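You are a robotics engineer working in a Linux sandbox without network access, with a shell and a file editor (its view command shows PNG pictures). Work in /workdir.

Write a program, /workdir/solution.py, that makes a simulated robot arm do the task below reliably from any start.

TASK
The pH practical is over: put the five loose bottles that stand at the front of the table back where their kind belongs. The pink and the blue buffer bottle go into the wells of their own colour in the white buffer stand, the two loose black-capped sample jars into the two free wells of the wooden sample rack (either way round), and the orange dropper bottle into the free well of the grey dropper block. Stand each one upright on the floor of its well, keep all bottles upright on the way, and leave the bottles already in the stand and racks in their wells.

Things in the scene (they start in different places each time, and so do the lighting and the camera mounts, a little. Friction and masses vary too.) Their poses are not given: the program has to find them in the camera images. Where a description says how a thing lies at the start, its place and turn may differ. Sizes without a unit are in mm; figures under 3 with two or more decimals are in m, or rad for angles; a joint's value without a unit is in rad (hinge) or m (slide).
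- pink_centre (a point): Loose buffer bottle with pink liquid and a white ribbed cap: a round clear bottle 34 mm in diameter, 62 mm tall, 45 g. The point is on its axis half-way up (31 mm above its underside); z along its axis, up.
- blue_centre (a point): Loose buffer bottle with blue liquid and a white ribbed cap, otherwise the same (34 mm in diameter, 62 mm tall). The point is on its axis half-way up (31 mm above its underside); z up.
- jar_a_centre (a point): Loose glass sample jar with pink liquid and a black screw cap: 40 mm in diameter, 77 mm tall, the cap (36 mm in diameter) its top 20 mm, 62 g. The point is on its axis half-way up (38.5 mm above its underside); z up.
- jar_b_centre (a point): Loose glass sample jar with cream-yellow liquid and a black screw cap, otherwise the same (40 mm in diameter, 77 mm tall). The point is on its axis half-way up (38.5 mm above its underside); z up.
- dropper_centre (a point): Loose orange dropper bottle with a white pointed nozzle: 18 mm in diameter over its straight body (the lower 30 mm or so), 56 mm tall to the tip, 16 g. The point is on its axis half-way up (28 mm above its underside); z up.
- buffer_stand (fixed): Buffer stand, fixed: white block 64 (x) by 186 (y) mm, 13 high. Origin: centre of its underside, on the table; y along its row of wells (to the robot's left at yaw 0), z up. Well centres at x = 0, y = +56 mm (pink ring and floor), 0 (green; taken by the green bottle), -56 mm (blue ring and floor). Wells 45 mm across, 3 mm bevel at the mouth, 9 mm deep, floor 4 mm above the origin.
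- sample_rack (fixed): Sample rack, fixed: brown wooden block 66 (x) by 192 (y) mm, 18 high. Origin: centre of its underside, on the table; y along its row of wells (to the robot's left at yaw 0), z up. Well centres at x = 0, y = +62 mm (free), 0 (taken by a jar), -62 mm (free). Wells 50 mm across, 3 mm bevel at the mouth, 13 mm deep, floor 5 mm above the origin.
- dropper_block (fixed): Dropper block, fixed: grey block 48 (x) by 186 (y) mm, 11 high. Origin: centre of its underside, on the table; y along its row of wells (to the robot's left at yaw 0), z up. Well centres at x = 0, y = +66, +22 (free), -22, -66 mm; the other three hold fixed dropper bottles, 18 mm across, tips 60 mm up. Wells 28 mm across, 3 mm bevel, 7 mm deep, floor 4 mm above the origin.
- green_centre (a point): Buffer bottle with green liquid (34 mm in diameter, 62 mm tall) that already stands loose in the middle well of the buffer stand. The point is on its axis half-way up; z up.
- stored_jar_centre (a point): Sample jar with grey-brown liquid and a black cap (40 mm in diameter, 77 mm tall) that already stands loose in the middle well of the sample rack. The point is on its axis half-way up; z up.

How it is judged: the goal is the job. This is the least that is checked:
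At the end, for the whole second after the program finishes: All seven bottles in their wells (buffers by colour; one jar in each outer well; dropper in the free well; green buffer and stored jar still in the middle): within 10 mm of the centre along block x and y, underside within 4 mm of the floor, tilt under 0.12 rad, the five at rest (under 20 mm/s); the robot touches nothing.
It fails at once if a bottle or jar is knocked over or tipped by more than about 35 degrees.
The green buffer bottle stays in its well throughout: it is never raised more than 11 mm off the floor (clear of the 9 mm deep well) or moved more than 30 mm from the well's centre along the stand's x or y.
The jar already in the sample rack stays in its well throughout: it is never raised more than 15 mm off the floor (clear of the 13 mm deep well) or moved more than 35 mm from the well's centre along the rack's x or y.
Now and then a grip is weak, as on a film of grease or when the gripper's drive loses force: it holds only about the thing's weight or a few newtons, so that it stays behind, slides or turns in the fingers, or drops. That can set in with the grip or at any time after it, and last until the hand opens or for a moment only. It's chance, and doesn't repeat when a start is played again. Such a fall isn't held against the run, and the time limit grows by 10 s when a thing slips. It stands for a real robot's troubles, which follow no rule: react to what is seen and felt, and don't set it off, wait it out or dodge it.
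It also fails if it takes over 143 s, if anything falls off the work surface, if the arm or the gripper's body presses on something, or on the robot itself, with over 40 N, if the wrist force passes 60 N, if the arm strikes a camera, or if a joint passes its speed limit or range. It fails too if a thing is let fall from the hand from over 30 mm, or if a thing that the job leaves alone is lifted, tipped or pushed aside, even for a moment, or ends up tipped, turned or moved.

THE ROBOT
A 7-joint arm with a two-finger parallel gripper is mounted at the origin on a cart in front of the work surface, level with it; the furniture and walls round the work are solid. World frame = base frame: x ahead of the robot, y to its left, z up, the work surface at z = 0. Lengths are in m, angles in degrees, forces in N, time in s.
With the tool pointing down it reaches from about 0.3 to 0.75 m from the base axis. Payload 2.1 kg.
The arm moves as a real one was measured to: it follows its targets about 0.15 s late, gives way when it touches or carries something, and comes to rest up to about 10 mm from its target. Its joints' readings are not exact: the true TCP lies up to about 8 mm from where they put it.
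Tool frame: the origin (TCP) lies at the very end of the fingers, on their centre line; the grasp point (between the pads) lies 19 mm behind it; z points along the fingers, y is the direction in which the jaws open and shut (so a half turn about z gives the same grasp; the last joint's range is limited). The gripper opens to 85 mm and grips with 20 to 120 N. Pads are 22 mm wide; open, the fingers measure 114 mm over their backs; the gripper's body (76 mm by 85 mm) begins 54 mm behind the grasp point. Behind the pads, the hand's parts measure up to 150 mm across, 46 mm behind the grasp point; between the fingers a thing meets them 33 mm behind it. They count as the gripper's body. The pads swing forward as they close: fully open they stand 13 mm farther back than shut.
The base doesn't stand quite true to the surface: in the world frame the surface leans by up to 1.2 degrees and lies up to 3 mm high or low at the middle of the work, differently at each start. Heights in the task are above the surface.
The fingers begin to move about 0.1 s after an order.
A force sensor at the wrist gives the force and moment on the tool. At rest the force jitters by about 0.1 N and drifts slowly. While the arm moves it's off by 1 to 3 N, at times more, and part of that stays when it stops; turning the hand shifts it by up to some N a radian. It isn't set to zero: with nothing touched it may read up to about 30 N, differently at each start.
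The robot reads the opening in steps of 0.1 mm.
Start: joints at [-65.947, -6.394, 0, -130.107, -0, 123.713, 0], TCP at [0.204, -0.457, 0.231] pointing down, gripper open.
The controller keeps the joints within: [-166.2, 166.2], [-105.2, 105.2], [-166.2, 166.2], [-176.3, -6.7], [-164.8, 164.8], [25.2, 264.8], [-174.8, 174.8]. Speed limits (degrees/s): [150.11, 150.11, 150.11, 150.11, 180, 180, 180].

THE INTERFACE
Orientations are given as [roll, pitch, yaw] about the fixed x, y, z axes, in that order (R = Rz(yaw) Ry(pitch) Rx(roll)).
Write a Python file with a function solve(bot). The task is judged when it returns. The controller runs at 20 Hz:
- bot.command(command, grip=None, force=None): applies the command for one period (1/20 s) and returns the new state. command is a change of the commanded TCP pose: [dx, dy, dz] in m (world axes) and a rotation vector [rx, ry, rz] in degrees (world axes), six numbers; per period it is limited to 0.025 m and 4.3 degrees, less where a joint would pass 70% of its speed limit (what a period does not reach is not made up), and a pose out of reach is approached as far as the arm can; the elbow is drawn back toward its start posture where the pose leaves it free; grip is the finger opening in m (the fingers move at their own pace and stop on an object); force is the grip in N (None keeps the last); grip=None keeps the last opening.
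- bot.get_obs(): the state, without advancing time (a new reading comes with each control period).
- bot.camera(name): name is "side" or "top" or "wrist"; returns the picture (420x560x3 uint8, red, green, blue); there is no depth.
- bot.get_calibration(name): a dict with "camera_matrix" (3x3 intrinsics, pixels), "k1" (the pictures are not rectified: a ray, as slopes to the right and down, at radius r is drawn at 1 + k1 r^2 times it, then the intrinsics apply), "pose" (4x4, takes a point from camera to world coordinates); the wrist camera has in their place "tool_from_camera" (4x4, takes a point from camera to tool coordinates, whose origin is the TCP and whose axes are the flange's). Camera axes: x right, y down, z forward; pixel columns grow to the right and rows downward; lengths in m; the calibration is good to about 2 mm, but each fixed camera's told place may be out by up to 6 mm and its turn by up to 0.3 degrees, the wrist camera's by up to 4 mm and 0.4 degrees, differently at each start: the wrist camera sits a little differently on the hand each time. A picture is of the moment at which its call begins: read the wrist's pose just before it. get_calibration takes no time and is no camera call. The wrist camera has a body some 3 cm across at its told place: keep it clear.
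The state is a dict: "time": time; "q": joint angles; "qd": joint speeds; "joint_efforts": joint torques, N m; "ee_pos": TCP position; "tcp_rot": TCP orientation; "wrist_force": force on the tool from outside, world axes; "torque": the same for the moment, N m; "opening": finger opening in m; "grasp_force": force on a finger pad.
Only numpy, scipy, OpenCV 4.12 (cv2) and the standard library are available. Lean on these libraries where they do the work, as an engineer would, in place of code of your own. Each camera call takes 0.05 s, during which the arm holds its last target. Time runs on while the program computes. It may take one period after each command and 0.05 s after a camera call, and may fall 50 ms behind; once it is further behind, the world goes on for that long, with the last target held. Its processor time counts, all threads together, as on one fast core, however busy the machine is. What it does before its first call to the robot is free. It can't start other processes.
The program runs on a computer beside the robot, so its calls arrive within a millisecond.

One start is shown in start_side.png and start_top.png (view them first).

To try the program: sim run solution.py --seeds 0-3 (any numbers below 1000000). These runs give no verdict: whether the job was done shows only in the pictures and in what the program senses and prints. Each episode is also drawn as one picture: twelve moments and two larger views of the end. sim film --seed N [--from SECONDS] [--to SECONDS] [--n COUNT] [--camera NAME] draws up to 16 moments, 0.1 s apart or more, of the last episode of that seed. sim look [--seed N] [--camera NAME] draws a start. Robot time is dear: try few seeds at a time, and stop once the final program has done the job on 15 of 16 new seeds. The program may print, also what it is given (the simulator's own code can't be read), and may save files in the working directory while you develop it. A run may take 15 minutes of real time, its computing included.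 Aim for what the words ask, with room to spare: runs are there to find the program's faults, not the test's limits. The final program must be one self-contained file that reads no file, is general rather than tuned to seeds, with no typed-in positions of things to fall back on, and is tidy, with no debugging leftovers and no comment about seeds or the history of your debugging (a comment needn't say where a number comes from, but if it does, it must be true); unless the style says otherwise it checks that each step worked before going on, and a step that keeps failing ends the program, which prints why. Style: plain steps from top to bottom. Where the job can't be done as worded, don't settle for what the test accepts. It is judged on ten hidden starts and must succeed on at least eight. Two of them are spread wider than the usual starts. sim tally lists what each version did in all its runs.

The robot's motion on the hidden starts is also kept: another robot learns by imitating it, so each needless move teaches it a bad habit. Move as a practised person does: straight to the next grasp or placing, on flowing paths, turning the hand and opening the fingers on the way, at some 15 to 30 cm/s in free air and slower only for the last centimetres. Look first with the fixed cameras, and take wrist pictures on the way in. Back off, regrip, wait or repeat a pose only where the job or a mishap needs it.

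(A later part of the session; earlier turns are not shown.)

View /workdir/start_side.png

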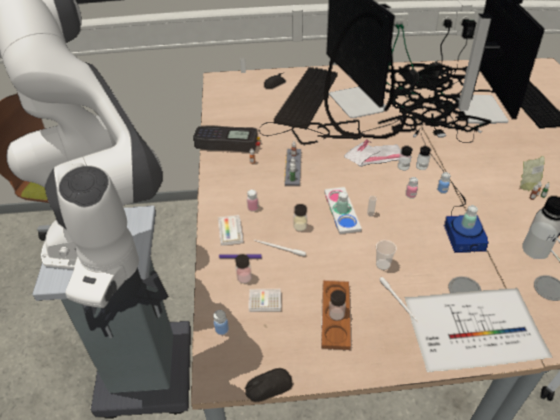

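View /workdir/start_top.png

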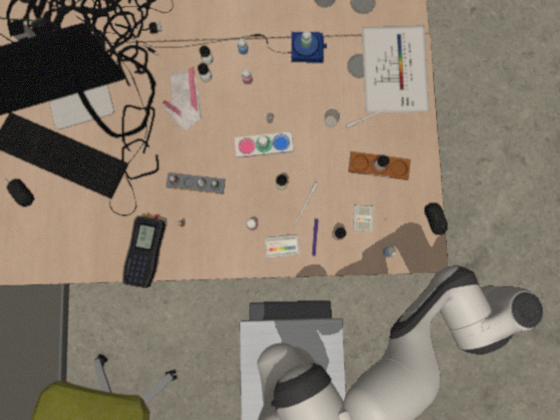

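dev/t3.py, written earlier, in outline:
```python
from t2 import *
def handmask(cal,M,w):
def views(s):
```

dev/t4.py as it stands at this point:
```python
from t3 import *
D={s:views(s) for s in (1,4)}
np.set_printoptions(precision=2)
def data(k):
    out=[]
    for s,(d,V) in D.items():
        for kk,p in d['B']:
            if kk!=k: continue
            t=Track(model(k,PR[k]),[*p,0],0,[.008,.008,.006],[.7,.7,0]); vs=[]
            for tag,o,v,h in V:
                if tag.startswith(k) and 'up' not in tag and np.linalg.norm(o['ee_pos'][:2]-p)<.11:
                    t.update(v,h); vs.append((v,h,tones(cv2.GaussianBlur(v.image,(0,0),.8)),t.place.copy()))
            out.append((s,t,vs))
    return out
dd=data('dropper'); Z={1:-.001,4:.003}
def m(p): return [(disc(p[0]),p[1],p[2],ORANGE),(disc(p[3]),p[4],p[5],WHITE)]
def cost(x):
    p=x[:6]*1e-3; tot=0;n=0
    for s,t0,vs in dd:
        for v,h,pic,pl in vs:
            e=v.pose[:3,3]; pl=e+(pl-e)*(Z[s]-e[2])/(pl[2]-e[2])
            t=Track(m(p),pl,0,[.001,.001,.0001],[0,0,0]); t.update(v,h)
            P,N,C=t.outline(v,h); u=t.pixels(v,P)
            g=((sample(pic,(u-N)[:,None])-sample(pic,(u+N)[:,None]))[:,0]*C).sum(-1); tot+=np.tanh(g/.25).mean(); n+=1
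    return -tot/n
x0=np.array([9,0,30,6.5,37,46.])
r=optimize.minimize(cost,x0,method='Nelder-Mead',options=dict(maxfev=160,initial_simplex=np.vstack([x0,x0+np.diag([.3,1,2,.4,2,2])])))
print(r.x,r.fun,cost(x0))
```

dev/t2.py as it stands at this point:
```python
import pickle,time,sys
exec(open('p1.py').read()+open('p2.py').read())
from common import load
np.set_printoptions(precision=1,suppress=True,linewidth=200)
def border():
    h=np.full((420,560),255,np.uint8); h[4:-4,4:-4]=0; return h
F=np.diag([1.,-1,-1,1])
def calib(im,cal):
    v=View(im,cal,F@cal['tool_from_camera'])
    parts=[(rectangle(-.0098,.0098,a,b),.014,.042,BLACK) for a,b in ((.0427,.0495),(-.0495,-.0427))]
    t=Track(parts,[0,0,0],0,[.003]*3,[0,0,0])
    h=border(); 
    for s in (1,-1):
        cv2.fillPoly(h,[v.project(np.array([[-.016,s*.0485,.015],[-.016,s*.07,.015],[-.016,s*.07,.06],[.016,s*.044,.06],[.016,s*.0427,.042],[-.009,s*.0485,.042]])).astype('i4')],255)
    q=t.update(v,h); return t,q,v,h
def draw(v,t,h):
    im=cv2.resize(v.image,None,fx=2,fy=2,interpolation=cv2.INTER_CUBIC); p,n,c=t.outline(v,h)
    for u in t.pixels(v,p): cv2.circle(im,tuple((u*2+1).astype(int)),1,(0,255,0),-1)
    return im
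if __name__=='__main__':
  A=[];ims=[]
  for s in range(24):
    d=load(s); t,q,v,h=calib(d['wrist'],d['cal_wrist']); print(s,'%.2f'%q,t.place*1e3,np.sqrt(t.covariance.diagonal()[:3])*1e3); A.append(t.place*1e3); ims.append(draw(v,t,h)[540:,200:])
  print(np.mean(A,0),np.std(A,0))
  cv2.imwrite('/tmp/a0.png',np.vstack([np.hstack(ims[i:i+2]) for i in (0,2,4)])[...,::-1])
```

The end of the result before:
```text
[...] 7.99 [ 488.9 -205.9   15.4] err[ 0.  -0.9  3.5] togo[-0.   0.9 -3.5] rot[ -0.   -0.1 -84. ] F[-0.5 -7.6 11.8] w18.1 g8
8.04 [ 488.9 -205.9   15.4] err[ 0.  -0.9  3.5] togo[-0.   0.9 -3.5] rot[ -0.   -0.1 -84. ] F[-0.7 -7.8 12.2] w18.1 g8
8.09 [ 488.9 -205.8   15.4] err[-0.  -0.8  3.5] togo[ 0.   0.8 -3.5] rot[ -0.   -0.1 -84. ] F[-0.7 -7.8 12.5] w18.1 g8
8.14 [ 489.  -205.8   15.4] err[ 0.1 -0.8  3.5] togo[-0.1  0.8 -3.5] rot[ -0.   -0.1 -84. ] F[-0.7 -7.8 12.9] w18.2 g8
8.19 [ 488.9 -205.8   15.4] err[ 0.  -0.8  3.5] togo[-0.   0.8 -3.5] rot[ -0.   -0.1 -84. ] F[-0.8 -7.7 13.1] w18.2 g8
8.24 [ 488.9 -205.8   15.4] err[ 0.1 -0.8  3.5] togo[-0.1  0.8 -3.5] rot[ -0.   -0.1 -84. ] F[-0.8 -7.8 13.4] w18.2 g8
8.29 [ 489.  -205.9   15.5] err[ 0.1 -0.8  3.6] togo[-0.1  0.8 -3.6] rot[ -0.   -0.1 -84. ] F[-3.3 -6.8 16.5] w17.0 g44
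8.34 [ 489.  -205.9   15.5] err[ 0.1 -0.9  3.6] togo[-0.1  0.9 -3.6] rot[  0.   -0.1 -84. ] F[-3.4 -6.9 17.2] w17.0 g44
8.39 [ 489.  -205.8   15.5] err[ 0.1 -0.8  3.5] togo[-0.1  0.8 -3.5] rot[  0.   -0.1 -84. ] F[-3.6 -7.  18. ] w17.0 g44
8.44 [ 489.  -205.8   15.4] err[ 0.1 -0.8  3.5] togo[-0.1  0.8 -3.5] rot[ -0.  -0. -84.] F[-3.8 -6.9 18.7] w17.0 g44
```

```bash
cd /workdir/dev; cat > t5.py <<'E'
from t3 import *
np.set_printoptions(precision=2)
D={s:views(s) for s in (1,4)}
k0=sys.argv[1]
def m(k,p):
    p=p*1e-3
    return [(disc(p[0]),p[1],p[2],dict(jar=GLASS,blue=BLUE,pink=PINK,dropper=ORANGE)[k]),(disc(p[3]),p[4],p[5],BLACK if k=='jar' else WHITE)]
x0=np.array(dict(jar=[19.2,1,30,17.7,57,77],buf=[16,1,36,14,46,62],dropper=[9.1,0,30,6.8,36,46.])[k0])
def data(x):
  dd=[]
  for s,(d,V) in D.items():
    for k,p in d['B']:
        if (k if k in('jar','dropper') else 'buf')!=k0: continue
        vs=[];A=0;b=0
        for tag,o,v,h in V:
            if tag.startswith(k) and 'up' not in tag and np.linalg.norm(o['ee_pos'][:2]-p)<.135 and not(k=='jar' and o['ee_pos'][1]-p[1]>.05):
                t=Track(m(k,x),[*p+[.012,-.01],0.002],0,[.008,.008,.006],[0,0,0])
                if not t.update(v,h): continue
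                c=t.place+[0,0,.04];e=v.pose[:3,3];r=(c-e)/np.linalg.norm(c-e);Pm=np.eye(3)-np.outer(r,r)
                A=A+Pm;b=b+Pm@e;vs.append((v,h,tones(cv2.GaussianBlur(v.image,(0,0),.8)),c))
        z=np.linalg.solve(A,b)[2]-.04;print(s,k,'tri %.1f'%(z*1e3),'size',np.array([c[2]-.04 for *_,c in vs])*1e3);dd.append((k,z,vs))
  return dd
dd=data(x0)
def cost(x):
    tot=[]
    for k,z,vs in dd:
        for v,h,pic,c in vs:
            e=v.pose[:3,3]; pl=e+(c-e)*(z+.04-e[2])/(c[2]-e[2])-[0,0,.04]
            t=Track(m(k,x),pl,0,[.001,.001,.0001],[0,0,0]); t.update(v,h)
            P,N,C=t.outline(v,h); u=t.pixels(v,P)
            g=((sample(pic,(u-N)[:,None])-sample(pic,(u+N)[:,None]))[:,0]*C).sum(-1); tot.append(np.tanh(g/.3).mean())
    return -np.mean(tot)+(0 if k0=='dropper' else .01*(x[5]-x0[5])**2)+.003*(x[1]-x0[1])**2+.0003*(x[2]-x0[2])**2
r=optimize.minimize(cost,x0,method='Nelder-Mead',options=dict(maxfev=200,initial_simplex=np.vstack([x0,x0+np.diag([-.3,1,2,-.3,2,.5])])))
print(r.x,r.fun,cost(x0));data(r.x)
E
sed -i 's/^import pickle,time,sys/import pickle,time,sys\nfrom scipy import optimize/' t2.py; export OMP_NUM_THREADS=1; for k in jar buf dropper; do python3 t5.py $k > /tmp/$k.txt & done; wait; cat /tmp/{jar,buf,dropper}.txt
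```

```text
1 jar tri 1.8 size [ 1.66  0.88 -0.    0.28]
1 jar tri -0.2 size [ 0.15 -0.27 -0.67 -0.42]
4 jar tri 4.6 size [0.95 1.92 1.15 1.99]
4 jar tri 3.1 size [-0.22  1.41  1.38  1.84  2.83]
[19.63  1.95 27.26 17.75 60.29 77.12] -0.48322735348170187 -0.4495408005391801
1 jar tri 0.5 size [1.73 0.58 0.87 1.48]
1 jar tri -1.0 size [-0.01 -0.26 -0.57 -0.02]
4 jar tri 3.2 size [1.62 2.45 2.45 3.72]
4 jar tri 1.7 size [2.13 2.82 3.17 3.99 5.26]
1 blue tri -1.0 size [-1.12 -1.32 -2.29 -2.53]
1 pink tri 1.5 size [-2.03 -2.47 -2.42 -1.24]
4 blue tri 2.6 size [-1.51 -0.93  0.49  2.51]
4 pink tri 2.0 size [-1.35 -1.41 -1.8   1.38]
[16.    1.87 36.06 13.57 63.76 61.66] -0.35430238528738384 -0.24548801121067743
1 blue tri -0.2 size [ 0.8   0.28 -0.48 -1.11]
1 pink tri 2.4 size [ 0.25  0.11 -0.23  0.22]
4 blue tri 3.8 size [0.99 1.64 2.09 2.83]
4 pink tri 3.6 size [0.27 0.24 0.47 1.32]
1 dropper tri 1.8 size [0.82 2.   1.44 1.79 1.69]
4 dropper tri 4.2 size [ 4.54 -1.88 -1.36  2.06]
[ 8.96  0.21 29.74  6.7  35.37 46.03] -0.5700258540848342 -0.5644836041557308
1 dropper tri 2.0 size [2.57 3.54 3.41 3.23 3.1 ]
4 dropper tri 4.5 size [7.02 0.38 0.51 4.65]
```

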